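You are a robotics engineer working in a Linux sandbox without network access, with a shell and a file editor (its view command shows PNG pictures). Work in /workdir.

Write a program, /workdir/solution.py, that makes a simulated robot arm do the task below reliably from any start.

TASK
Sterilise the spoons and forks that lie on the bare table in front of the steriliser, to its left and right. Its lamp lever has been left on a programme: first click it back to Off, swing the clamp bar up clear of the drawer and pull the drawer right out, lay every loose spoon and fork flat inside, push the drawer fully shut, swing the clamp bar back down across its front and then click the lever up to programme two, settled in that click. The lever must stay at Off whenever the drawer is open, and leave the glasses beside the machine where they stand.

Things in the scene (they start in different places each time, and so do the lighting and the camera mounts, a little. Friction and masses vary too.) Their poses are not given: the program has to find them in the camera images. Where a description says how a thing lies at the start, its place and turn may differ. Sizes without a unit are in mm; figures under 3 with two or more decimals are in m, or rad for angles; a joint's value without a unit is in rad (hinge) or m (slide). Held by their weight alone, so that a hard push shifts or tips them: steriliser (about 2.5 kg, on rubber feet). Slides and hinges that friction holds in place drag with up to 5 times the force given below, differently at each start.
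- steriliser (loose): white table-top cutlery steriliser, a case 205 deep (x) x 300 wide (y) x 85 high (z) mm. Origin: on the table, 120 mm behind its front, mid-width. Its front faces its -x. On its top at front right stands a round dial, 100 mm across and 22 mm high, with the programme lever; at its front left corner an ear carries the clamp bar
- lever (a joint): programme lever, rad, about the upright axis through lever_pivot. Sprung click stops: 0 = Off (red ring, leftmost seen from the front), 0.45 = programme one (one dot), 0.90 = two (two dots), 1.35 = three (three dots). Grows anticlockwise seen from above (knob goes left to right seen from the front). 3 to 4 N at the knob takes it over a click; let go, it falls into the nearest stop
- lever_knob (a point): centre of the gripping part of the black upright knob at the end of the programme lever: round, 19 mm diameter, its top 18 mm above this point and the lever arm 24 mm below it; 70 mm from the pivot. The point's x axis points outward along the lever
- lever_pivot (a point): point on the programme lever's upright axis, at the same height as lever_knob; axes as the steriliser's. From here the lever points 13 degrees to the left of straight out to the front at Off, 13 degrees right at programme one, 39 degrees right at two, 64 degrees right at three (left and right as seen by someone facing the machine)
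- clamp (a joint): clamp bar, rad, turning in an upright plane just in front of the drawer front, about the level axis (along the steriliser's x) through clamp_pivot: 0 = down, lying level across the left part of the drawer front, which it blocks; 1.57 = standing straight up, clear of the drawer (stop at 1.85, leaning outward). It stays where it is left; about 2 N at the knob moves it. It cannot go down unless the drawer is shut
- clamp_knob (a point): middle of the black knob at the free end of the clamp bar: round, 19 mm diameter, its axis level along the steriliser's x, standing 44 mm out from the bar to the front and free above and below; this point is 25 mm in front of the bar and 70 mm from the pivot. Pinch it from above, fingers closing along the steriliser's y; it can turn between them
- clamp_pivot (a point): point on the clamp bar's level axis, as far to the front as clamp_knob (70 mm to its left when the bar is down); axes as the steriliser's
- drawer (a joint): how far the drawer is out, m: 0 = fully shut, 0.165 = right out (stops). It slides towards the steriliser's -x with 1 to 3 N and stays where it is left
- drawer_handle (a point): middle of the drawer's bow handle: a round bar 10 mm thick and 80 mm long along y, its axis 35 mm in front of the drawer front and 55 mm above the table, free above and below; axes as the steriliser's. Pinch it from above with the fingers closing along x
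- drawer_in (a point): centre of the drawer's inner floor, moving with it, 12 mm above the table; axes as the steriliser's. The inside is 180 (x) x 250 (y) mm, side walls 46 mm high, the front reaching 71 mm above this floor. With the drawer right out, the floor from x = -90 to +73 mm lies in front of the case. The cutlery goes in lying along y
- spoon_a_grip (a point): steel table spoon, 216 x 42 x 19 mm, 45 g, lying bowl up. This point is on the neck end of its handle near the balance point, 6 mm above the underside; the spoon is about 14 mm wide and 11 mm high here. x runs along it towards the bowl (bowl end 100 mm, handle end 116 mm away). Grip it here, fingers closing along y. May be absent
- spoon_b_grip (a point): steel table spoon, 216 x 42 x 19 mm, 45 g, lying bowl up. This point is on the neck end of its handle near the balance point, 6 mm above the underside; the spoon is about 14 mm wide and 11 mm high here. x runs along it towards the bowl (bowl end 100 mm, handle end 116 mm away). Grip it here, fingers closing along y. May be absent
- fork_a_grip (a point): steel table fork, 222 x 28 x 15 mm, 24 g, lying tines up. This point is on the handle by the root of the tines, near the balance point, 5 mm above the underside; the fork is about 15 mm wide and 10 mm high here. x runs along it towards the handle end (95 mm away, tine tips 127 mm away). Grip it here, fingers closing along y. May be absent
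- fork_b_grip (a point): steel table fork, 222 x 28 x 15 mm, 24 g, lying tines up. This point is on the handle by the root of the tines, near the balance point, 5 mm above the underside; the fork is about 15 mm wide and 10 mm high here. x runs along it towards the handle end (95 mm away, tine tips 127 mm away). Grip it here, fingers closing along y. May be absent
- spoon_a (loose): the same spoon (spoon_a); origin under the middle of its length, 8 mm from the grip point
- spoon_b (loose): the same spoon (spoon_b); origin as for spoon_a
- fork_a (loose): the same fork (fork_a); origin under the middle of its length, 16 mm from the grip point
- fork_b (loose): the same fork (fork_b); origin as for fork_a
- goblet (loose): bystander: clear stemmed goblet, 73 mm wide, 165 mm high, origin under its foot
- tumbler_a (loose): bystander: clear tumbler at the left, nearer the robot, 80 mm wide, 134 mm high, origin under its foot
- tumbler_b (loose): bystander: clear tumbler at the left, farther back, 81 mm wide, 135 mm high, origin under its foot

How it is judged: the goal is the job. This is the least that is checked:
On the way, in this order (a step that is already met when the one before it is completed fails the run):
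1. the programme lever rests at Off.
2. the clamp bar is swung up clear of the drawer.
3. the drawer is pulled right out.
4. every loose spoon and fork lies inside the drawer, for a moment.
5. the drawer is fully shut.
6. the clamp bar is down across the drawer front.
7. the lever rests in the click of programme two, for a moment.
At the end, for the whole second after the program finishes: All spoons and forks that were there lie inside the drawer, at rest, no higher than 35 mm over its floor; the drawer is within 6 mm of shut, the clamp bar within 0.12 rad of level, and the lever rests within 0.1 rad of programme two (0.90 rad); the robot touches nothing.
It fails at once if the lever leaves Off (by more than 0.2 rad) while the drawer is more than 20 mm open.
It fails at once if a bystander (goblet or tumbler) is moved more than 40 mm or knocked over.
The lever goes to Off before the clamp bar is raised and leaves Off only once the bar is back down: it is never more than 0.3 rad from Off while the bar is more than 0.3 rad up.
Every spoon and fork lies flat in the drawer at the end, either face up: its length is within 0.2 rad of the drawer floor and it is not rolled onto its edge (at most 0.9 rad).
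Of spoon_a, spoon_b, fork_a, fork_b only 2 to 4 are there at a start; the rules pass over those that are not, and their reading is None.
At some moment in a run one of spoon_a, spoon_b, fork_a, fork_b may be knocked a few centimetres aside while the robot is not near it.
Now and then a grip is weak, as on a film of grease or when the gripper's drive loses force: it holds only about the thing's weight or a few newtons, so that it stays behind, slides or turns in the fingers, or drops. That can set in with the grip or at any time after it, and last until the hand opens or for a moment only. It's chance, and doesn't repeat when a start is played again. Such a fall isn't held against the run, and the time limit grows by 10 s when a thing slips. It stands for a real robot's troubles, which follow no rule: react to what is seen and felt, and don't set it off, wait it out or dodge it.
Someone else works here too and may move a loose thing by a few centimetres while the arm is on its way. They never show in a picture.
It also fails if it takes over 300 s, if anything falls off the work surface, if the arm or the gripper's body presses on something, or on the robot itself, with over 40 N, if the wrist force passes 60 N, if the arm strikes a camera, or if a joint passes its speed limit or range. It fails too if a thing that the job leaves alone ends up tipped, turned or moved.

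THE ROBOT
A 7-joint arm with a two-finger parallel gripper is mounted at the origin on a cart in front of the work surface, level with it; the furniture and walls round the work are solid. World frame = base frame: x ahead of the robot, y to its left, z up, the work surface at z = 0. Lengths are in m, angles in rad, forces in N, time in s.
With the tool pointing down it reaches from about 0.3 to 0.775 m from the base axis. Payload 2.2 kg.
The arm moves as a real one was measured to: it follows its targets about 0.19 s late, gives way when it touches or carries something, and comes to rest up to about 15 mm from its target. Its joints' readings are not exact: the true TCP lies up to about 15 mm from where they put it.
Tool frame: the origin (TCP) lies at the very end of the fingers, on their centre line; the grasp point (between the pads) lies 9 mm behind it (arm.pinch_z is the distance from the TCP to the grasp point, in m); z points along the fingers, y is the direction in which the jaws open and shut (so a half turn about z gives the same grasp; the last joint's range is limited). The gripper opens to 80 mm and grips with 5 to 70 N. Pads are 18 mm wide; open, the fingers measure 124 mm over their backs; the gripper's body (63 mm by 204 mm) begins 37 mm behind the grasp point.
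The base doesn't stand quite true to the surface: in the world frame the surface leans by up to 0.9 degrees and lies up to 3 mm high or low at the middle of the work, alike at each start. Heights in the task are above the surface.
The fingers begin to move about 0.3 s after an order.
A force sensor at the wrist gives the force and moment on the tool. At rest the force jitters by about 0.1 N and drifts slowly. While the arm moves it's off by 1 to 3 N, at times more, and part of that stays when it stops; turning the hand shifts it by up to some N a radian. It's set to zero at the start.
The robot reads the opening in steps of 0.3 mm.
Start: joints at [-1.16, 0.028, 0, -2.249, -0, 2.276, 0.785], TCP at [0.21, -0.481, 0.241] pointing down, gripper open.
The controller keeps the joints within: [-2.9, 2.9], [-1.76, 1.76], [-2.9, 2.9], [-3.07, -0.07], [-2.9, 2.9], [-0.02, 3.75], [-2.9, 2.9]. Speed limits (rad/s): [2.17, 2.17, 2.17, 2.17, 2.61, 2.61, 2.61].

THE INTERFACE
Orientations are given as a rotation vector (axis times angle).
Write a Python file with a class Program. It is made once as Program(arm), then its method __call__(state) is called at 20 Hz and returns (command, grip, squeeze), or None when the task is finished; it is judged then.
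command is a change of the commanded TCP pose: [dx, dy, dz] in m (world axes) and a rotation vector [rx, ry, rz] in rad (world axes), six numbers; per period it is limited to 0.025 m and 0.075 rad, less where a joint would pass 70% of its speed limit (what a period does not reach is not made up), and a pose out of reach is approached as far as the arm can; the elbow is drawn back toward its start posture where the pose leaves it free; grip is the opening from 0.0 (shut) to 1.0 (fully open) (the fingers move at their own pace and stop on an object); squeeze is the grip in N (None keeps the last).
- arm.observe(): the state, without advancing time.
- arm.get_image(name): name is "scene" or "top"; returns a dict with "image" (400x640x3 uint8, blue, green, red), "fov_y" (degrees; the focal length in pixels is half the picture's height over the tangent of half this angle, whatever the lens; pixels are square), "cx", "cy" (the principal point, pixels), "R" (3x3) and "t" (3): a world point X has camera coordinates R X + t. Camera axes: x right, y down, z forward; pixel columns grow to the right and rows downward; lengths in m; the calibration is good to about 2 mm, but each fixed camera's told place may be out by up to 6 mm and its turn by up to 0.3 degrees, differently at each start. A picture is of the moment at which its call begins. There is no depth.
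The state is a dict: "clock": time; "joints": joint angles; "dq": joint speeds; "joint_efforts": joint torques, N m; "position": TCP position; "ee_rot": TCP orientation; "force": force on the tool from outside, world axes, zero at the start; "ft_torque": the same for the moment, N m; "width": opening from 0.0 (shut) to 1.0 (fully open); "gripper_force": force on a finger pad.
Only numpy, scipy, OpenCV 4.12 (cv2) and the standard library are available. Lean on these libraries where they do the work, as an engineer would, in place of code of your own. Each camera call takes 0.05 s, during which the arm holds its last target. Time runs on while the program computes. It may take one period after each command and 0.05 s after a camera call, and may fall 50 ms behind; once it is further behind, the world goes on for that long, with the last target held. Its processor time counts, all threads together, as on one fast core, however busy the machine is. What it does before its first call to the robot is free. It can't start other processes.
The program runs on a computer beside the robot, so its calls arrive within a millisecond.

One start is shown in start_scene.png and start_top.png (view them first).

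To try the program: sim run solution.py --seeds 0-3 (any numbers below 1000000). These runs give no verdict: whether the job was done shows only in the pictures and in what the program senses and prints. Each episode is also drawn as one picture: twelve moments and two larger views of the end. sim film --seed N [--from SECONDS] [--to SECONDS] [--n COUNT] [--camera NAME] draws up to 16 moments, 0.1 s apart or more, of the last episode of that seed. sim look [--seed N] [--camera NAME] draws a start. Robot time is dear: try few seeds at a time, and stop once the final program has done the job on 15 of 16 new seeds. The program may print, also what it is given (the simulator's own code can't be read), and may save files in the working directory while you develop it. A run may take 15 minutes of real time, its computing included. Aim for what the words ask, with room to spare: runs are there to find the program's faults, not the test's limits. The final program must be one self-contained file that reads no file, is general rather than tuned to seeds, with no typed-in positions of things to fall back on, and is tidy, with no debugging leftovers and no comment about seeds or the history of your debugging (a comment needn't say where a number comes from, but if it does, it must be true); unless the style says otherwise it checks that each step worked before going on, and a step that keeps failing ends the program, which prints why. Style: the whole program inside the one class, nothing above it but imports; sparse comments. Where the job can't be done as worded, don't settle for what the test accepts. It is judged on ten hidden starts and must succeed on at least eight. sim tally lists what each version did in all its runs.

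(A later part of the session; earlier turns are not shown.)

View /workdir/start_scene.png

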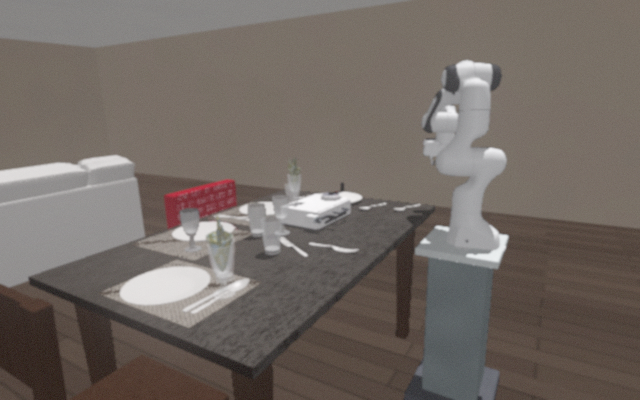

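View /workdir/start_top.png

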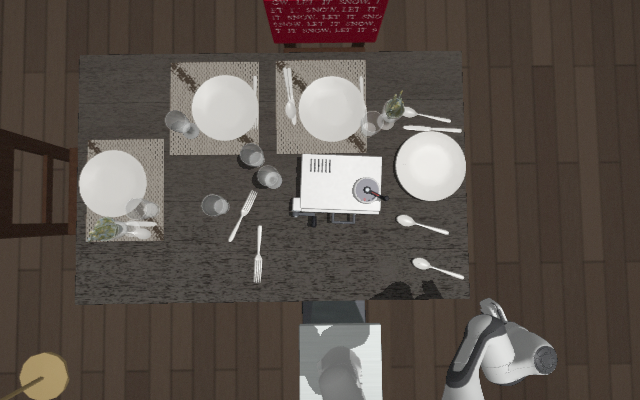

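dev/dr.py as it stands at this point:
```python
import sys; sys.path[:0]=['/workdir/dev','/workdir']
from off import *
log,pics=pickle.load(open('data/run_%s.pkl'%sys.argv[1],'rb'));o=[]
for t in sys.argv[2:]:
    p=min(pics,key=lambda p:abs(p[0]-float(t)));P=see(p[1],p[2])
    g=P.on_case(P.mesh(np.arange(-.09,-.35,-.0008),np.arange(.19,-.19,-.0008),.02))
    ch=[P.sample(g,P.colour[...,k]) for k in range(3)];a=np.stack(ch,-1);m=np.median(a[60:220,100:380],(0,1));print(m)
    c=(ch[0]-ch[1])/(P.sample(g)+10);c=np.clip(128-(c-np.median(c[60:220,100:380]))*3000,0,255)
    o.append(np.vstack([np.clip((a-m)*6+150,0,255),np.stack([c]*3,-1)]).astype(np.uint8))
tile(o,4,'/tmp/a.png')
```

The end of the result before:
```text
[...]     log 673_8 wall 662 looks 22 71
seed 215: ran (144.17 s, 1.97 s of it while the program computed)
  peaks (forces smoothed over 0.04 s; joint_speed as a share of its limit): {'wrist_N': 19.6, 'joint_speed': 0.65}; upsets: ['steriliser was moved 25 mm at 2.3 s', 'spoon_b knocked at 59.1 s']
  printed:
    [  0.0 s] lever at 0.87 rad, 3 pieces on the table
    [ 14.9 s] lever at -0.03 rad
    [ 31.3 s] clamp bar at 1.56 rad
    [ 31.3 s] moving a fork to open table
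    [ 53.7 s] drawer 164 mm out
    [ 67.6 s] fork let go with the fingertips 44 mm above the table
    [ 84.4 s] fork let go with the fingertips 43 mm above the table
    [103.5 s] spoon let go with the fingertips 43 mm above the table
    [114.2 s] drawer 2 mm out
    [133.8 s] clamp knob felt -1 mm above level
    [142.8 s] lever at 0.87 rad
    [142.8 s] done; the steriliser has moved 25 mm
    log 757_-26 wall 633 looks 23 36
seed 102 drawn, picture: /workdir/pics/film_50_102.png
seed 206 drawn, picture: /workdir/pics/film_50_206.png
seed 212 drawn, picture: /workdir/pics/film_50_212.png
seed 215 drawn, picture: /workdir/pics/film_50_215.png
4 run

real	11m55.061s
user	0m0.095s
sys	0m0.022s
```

```bash
cd /workdir && cp solution.py dev/v8.py && cat > dev/inside.py <<'E'
# usage: inside.py seed:time ...   drawer contents just before shutting, from sim film
import sys,subprocess,cv2,numpy as np
o=[]
for a in sys.argv[1:]:
    s,t=a.split(':'); row=[]
    for tt in (t,'999'):
        p=subprocess.run(['sim','film','--seed',s,'--camera','top','--from',tt,'--to',tt,'--n','1'],capture_output=True,text=True).stdout.split()[-1]
        im=cv2.imread(p)
        if im is None: print(s,tt,p); im=np.zeros((450,600,3),'u1')
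        im=cv2.resize(im[185:335,240:400],None,fx=3,fy=3,interpolation=cv2.INTER_CUBIC) if tt==t else cv2.resize(im[150:350,130:490],(480,267),interpolation=cv2.INTER_CUBIC)
        cv2.putText(im,s,(5,20),0,.7,(0,255,255),2); row.append(im)
    o.append(np.vstack(row))
while len(o)%4:o.append(o[0]*0)
cv2.imwrite('/tmp/a.png',np.vstack([np.hstack(o[i:i+4]) for i in range(0,len(o),4)]))
E
python3 dev/inside.py 102:88.3 206:101.7 212:98 215:107.5 204:121.2 221:98.8 101:100 103:100
```

View /tmp/a.png

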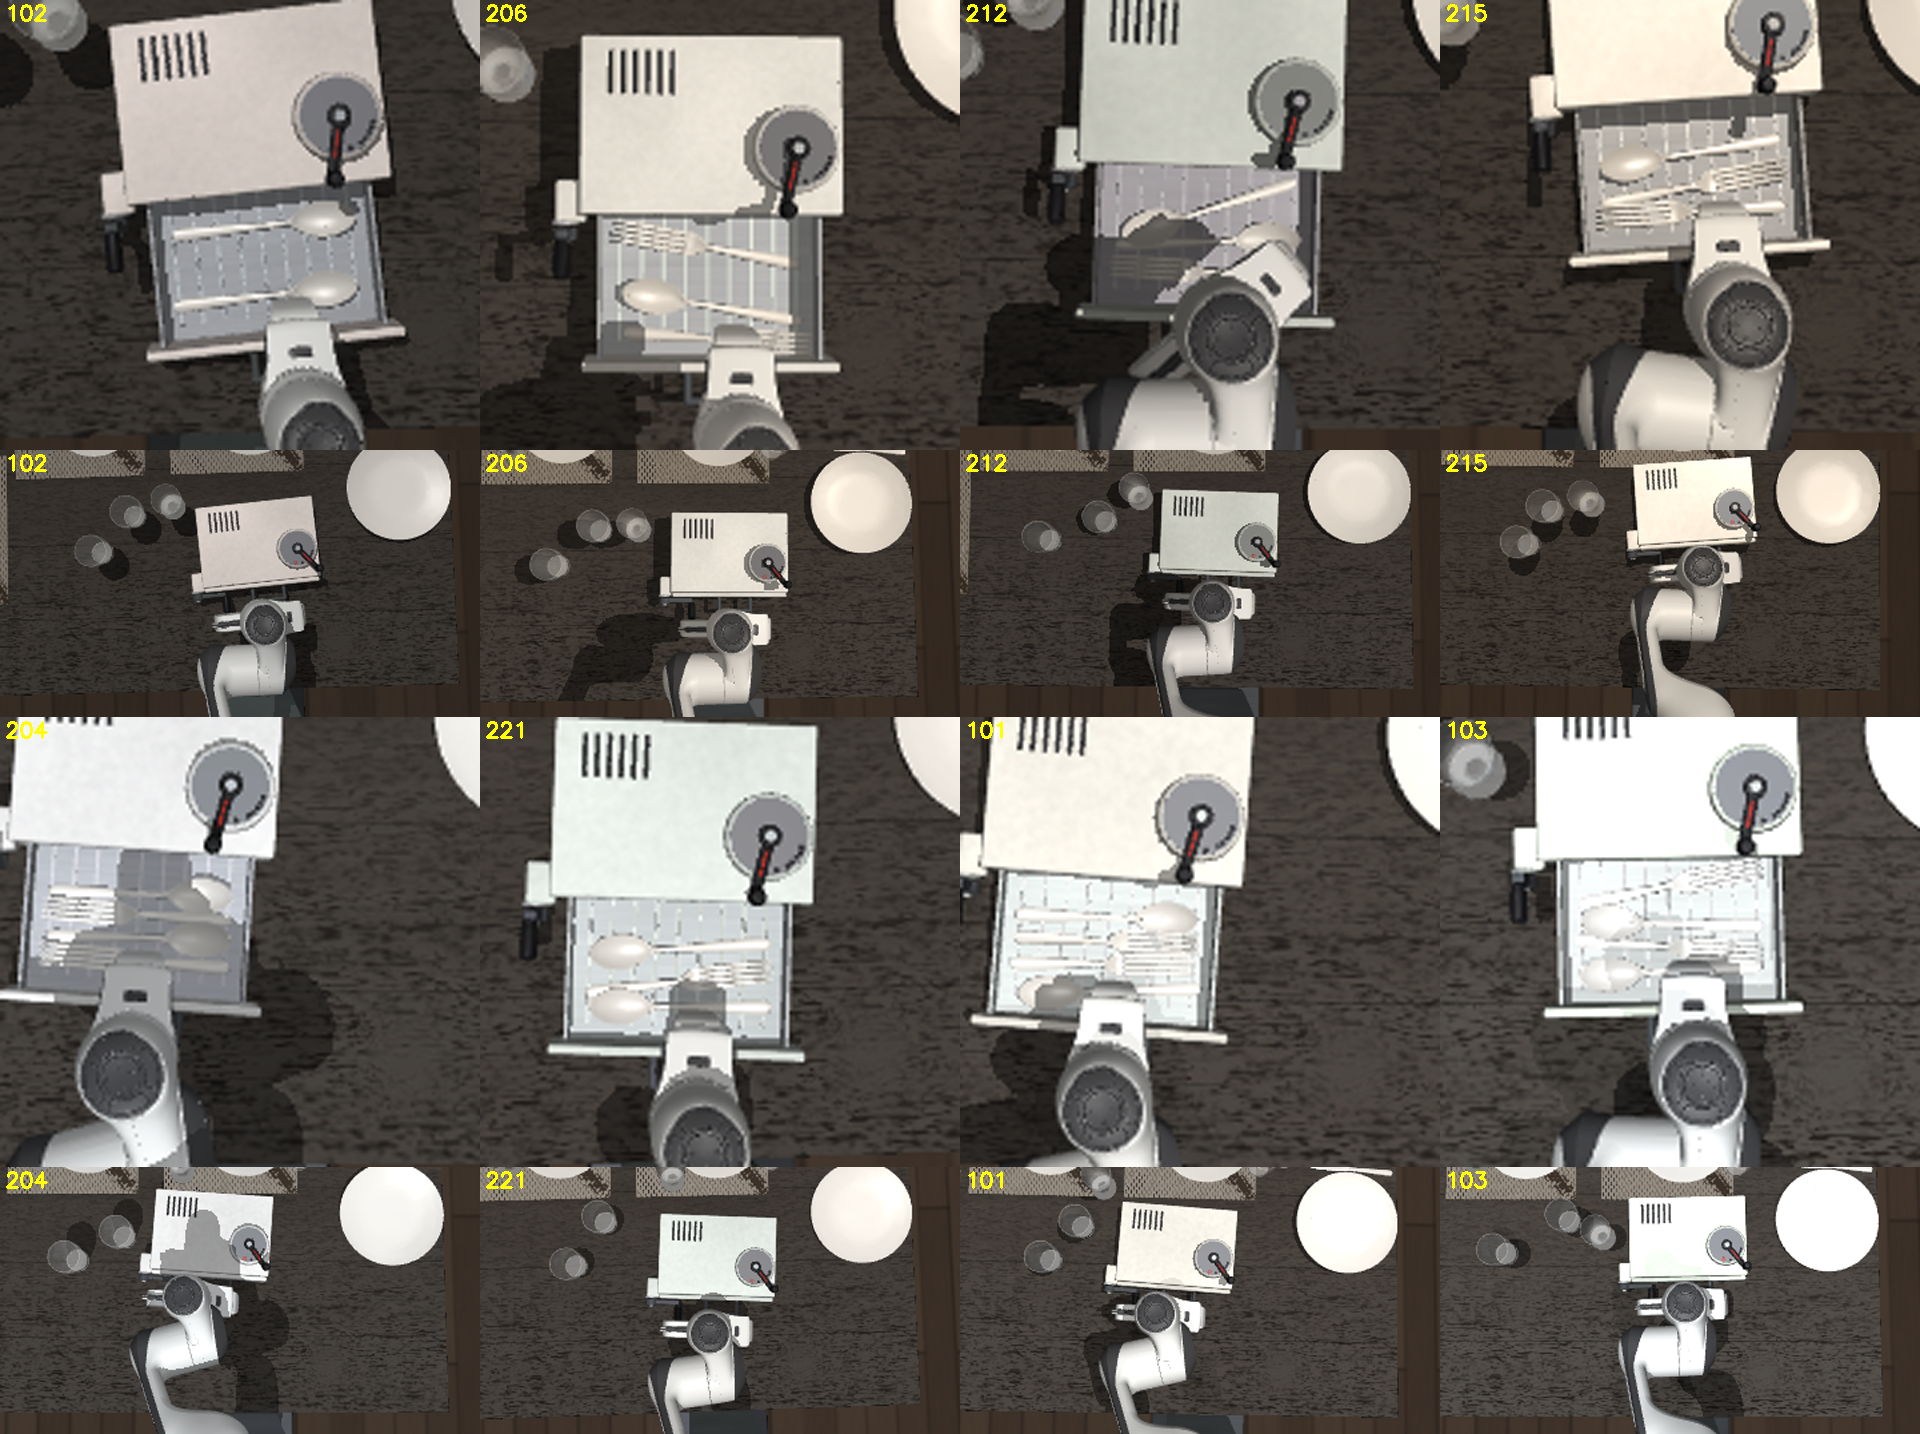

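```bash
cd /workdir && time sim run solution.py --seeds 300-303
```

```text
seed 300: ran (137.53 s, 2.98 s of it while the program computed)
  peaks (forces smoothed over 0.04 s; joint_speed as a share of its limit): {'wrist_N': 18.37, 'joint_speed': 0.64}; upsets: ['spoon_a was moved 15 mm at 16.2 s']
  printed:
    [  0.0 s] lever at 1.35 rad, 4 pieces on the table
    [ 15.6 s] lever at -0.02 rad
    [ 31.4 s] clamp bar at 1.60 rad
    [ 39.5 s] drawer 165 mm out
    [ 51.5 s] spoon let go with the fingertips 43 mm above the table
    [ 65.7 s] fork let go with the fingertips 43 mm above the table
    [ 80.8 s] spoon let go with the fingertips 43 mm above the table
    [ 96.4 s] fork let go with the fingertips 43 mm above the table
    [107.0 s] drawer 1 mm out
    [127.1 s] clamp knob felt 0 mm above level
    [136.2 s] lever at 0.89 rad
    [136.2 s] done; the steriliser has moved 0 mm
seed 301: ran (153.48 s, 2.93 s of it while the program computed)
  peaks (forces smoothed over 0.04 s; joint_speed as a share of its limit): {'wrist_N': 17.74, 'joint_speed': 0.61}; upsets: ['spoon_a was moved 23 mm at 1.4 s']
  printed:
    [  0.0 s] lever at 0.91 rad, 4 pieces on the table
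    [ 13.7 s] lever at 0.03 rad
    [ 30.1 s] clamp bar at 1.58 rad
    [ 30.1 s] moving a fork to open table
    [ 52.6 s] drawer 165 mm out
    [ 66.0 s] spoon let go with the fingertips 43 mm above the table
    [ 82.4 s] spoon let go with the fingertips 43 mm above the table
    [ 97.9 s] fork let go with the fingertips 42 mm above the table
    [113.1 s] fork let go with the fingertips 43 mm above the table
    [123.4 s] drawer 2 mm out
    [143.0 s] clamp knob felt 0 mm above level
    [152.1 s] lever at 0.91 rad
    [152.1 s] done; the steriliser has moved 1 mm
seed 302: ran (112.24 s, 1.44 s of it while the program computed)
  peaks (forces smoothed over 0.04 s; joint_speed as a share of its limit): {'wrist_N': 17.04, 'joint_speed': 0.64}; upsets: ['steriliser was moved 35 mm at 2.6 s']
  printed:
    [  0.0 s] lever at 0.90 rad, 2 pieces on the table
    [ 15.8 s] lever at 0.00 rad
    [ 31.9 s] clamp bar at 1.56 rad
    [ 39.3 s] drawer 164 mm out
    [ 53.0 s] fork let go with the fingertips 43 mm above the table
    [ 69.2 s] spoon let go with the fingertips 42 mm above the table
    [ 81.7 s] drawer 0 mm out
    [101.8 s] clamp knob felt 0 mm above level
    [110.9 s] lever at 0.90 rad
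    [110.9 s] done; the steriliser has moved 35 mm
seed 303: ran (156.44 s, 2.64 s of it while the program computed)
  peaks (forces smoothed over 0.04 s; joint_speed as a share of its limit): {'wrist_N': 19.51, 'joint_speed': 0.64}; upsets: ['fork_b knocked at 58.9 s']
  printed:
    [  0.0 s] lever at 0.88 rad, 4 pieces on the table
    [ 14.3 s] lever at 0.00 rad
    [ 30.6 s] clamp bar at 1.58 rad
    [ 30.6 s] moving a fork to open table
    [ 52.2 s] drawer 165 mm out
    [ 66.1 s] fork let go with the fingertips 42 mm above the table
    [ 82.4 s] spoon let go with the fingertips 43 mm above the table
    [ 97.1 s] fork let go with the fingertips 44 mm above the table
    [114.9 s] spoon let go with the fingertips 44 mm above the table
    [125.8 s] drawer 2 mm out
    [146.1 s] clamp knob felt 0 mm above level
    [155.1 s] lever at 0.87 rad
    [155.1 s] done; the steriliser has moved 0 mm
seed 300 drawn, picture: /workdir/pics/film_54_300.png
seed 301 drawn, picture: /workdir/pics/film_54_301.png
seed 302 drawn, picture: /workdir/pics/film_54_302.png
seed 303 drawn, picture: /workdir/pics/film_54_303.png
4 run

real	13m48.170s
user	0m0.033s
sys	0m0.007s
```

```bash
cd /workdir && time sim run solution.py --seeds 304-307
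```

```text
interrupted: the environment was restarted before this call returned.
```

Call bash:
```json
{"restart": true}
```

```bash
cd /workdir; cmp solution.py dev/v8.py && echo same; python3 -c "import ast;t=ast.parse(open('solution.py').read());print([type(n).__name__ for n in t.body])"; grep -n "print(\|open(\|seed\|#" solution.py; timeout 30 sim tally; ls -lt pics | head -8; uptime; timeout 120 python3 dev/inside.py 300:100.5 301:117 302:75.3 303:119.2
```

View /tmp/a.png

```text
same
['Import', 'Import', 'Import', 'ImportFrom', 'ImportFrom', 'ImportFrom', 'ImportFrom', 'ClassDef']
22:    PINCH = 0.011  # the hand leans about a point this far behind its fingertips
27:    RELEASE_Z = 0.042  # the gripper's body is longer than the drawer's opening and stops it here
30:    # The arm: links (a, d, twist in quarter turns), speed limits, and balls (link, centre, radius) that cover it.
40:    # The steriliser, in its own frame.
47:    CLAMP_LOW = 0.4  # below this the top camera cannot tell the bar's angle well
55:    # Outline (mm from the middle towards the head, mm wide) and grip point (m from the middle).
102:        print(f"[{self.state['clock']:5.1f} s] {text}")
104:    # ------------------------------------------------------------------ the job
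239:                # One finger has to find the narrow slot behind the handle: it met the front, or else the bar.
332:        yield from self.close(40 if plan["width"] < 0.02 else 12)  # a thin rim, squeezed hard, can wedge in a finger
423:    # ------------------------------------------------------------------ planning
503:        # On the right the forearm would hide a piece held square to the drawer.
508:        # Heads should alternate from lane to lane; of the ways to do that, turn the wrist least.
614:    # ------------------------------------------------------------------ motion
758:                # Leaning on a stiff drawer adds to the grip of the machine's feet, up to what would tip it.
799:    # ------------------------------------------------------------------ geometry
831:    # ------------------------------------------------------------------ vision
versions 1-5: 18 runs
version 6, dev/logged.py: 4 runs, on seeds 1-2,5-6; peak wrist force 16 N, highest fall 20 mm, largest shift of a thing to be left alone 0 mm
version 7, dev/logged.py: 4 runs, on seeds 0,5,7-8; peak wrist force 18 N, highest fall 23 mm, largest shift of a thing to be left alone 0 mm
version 8, dev/logged.py: 4 runs, on seeds 0,5,7-8; peak wrist force 19 N, highest fall 66 mm, largest shift of a thing to be left alone 1 mm
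version 9, dev/logged.py: 4 runs, on seeds 0,5,7-8; peak wrist force 11 N, highest fall 62 mm, largest shift of a thing to be left alone 3 mm
version 10, dev/logged.py: 1 runs, on seeds 5; peak wrist force 9 N, highest fall 14 mm, largest shift of a thing to be left alone 0 mm
version 11, dev/logged.py: 1 runs, on seeds 5; peak wrist force 9 N, highest fall 13 mm, largest shift of a thing to be left alone 0 mm
version 12, dev/logged.py: 1 runs, on seeds 5; peak wrist force 9 N, highest fall 19 mm, largest shift of a thing to be left alone 0 mm
version 13, dev/logged.py: 1 runs, on seeds 5; peak wrist force 9 N, highest fall 15 mm, largest shift of a thing to be left alone 0 mm
version 14, solution.py: 4 runs, on seeds 100-103; peak wrist force 20 N, highest fall 20 mm, largest shift of a thing to be left alone 0 mm
version 15, dev/logged.py: 4 runs, on seeds 102,204,206,221; peak wrist force 19 N, highest fall 53 mm, largest shift of a thing to be left alone 0 mm
version 16, dev/logged.py: 4 runs, on seeds 102,206,212,215; peak wrist force 20 N, highest fall 20 mm, largest shift of a thing to be left alone 0 mm
version 17, solution.py as it stands: 8 runs, on seeds 300-307; peak wrist force 20 N, highest fall 22 mm, largest shift of a thing to be left alone 0 mm
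total 48396
-rw-r--r-- 1 agent agent 727951 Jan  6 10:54 film_54_303.png
-rw-r--r-- 1 agent agent 738476 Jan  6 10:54 film_54_302.png
-rw-r--r-- 1 agent agent 717217 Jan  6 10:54 film_54_301.png
-rw-r--r-- 1 agent agent 712066 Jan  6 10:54 film_54_300.png
-rw-r--r-- 1 agent agent 259114 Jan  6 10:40 part_21_103.png
-rw-r--r-- 1 agent agent 260110 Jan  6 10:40 part_20_103.png
-rw-r--r-- 1 agent agent 264854 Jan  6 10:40 part_19_101.png
 11:18:01 up  4:02,  0 users,  load average: 0.08, 0.08, 0.90
```

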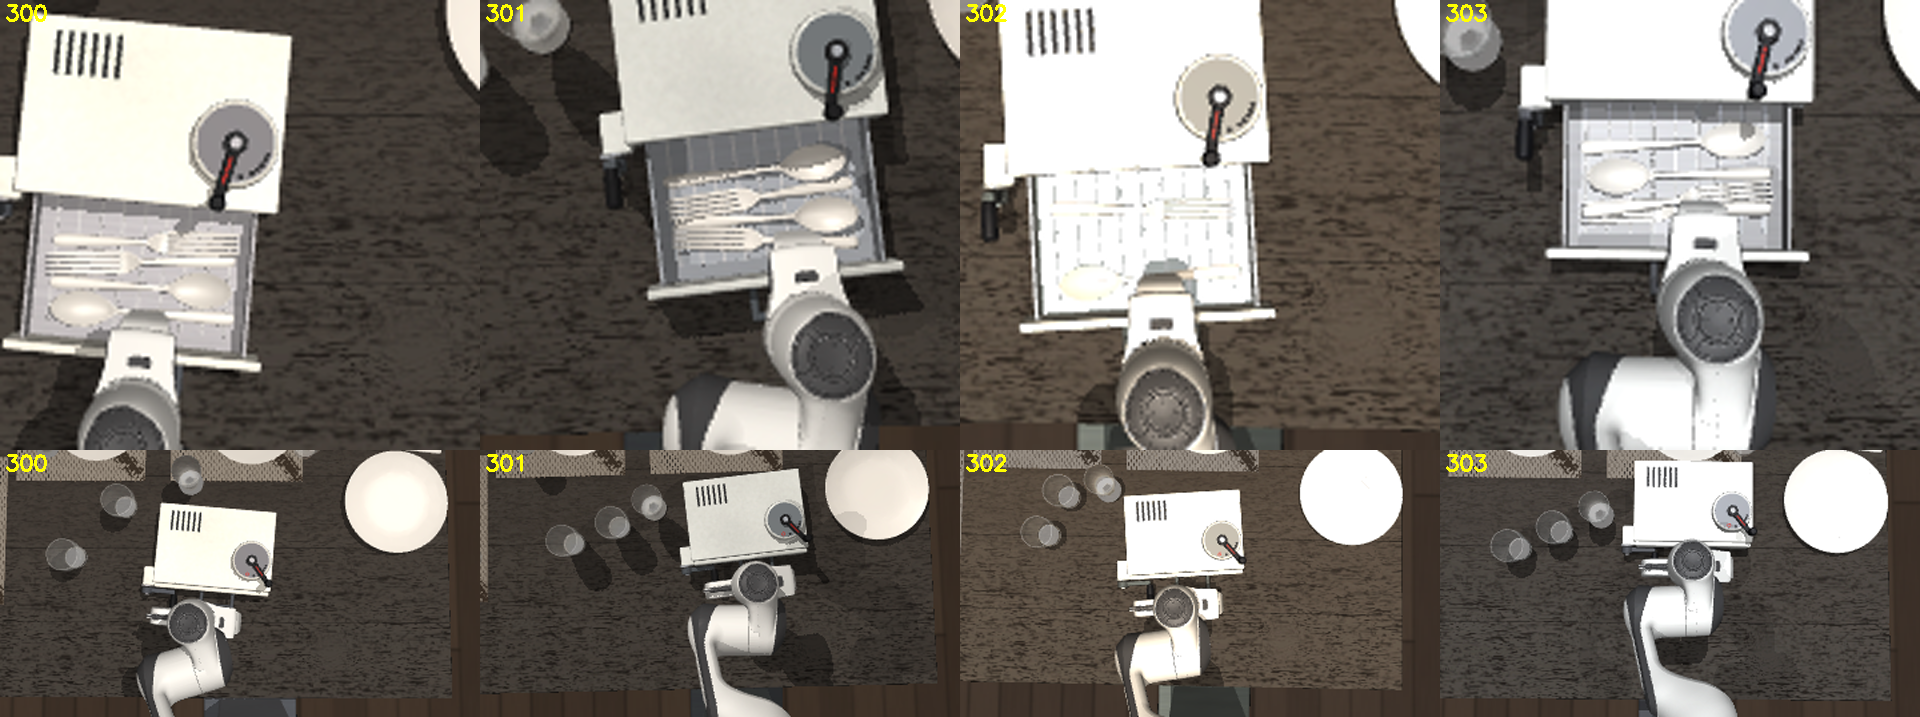

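```bash
cd /workdir && grep -l "seed 304" /tmp/bash_jobs.*/*/stdout 2>/dev/null | head -2 | xargs -r cat; for s in 304 305 306 307; do timeout 40 sim film --seed $s --camera top --n 12; done
```

```text
picture: /workdir/pics/part_30_304.png
picture: /workdir/pics/part_31_305.png
picture: /workdir/pics/part_32_306.png
picture: /workdir/pics/part_33_307.png
```

View /workdir/pics/part_30_304.png

View /workdir/pics/part_31_305.png

View /workdir/pics/part_32_306.png

View /workdir/pics/part_33_307.png

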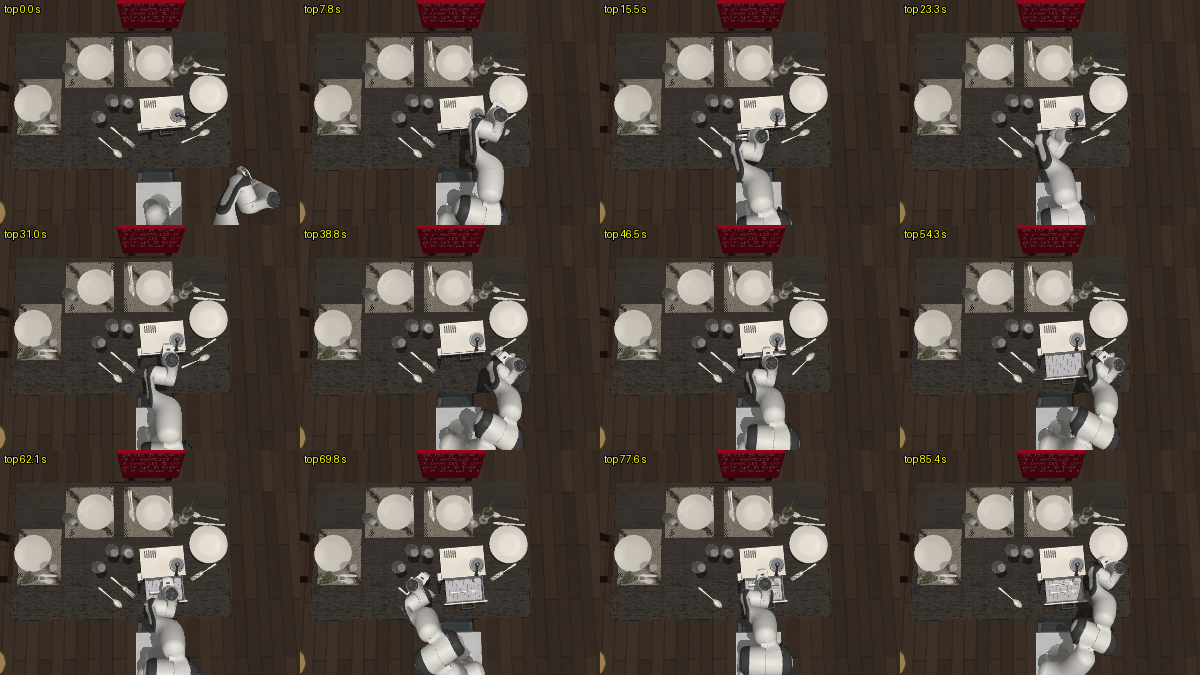

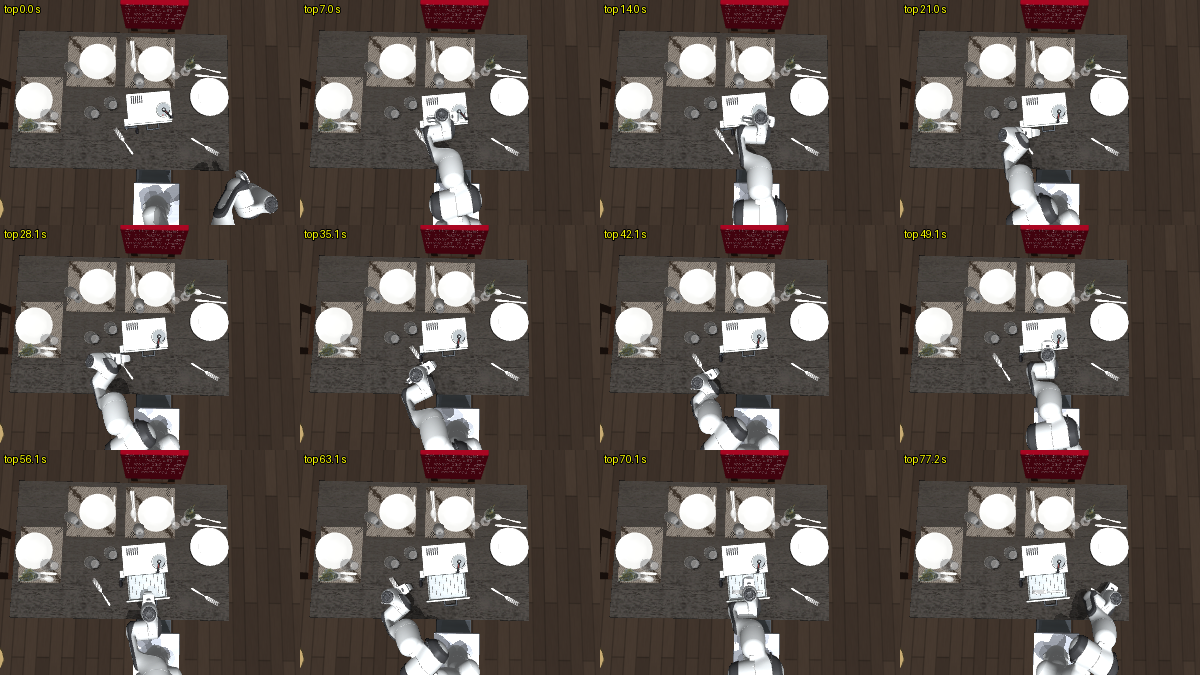

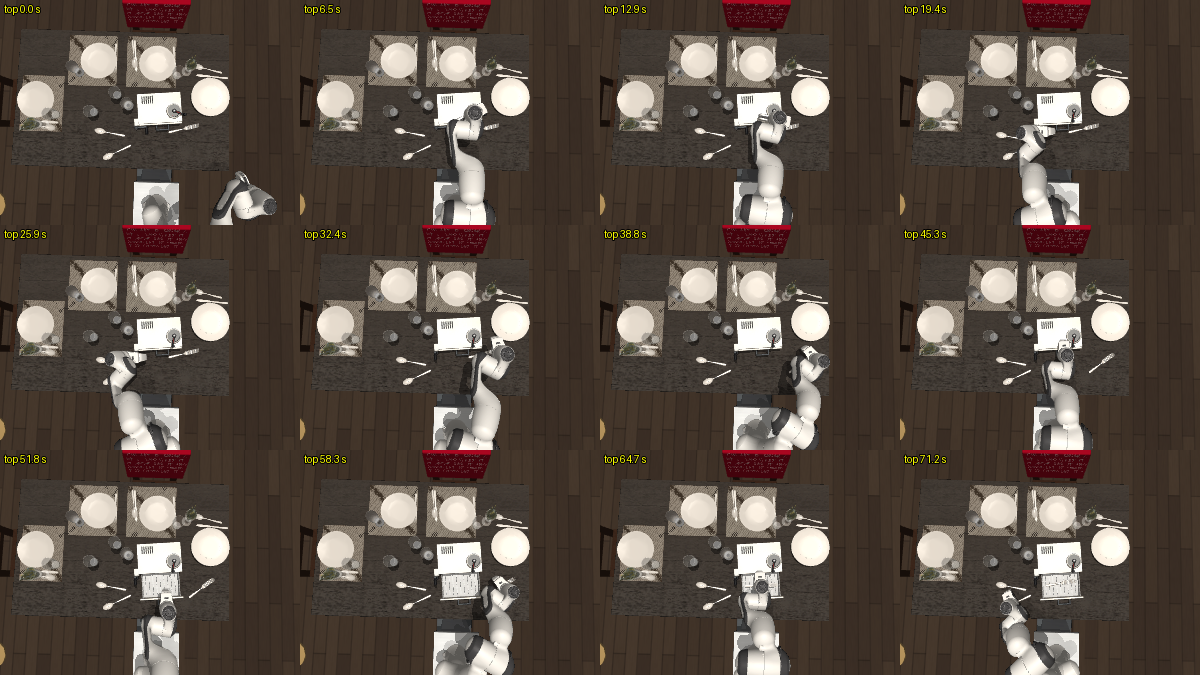

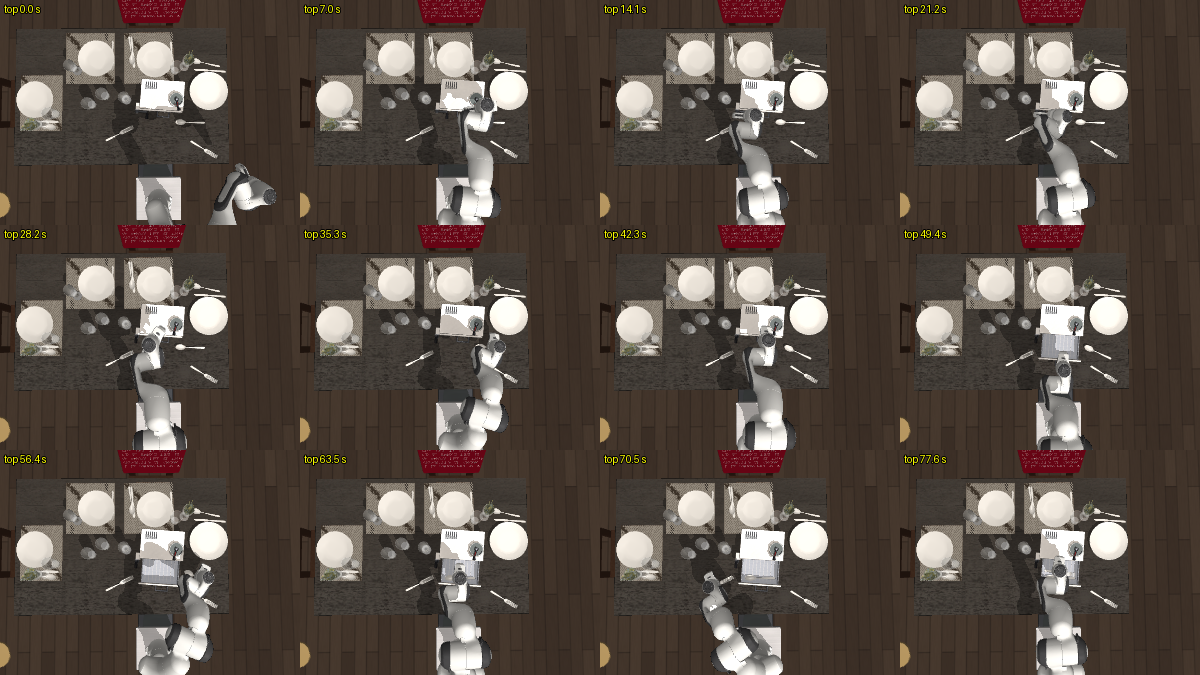

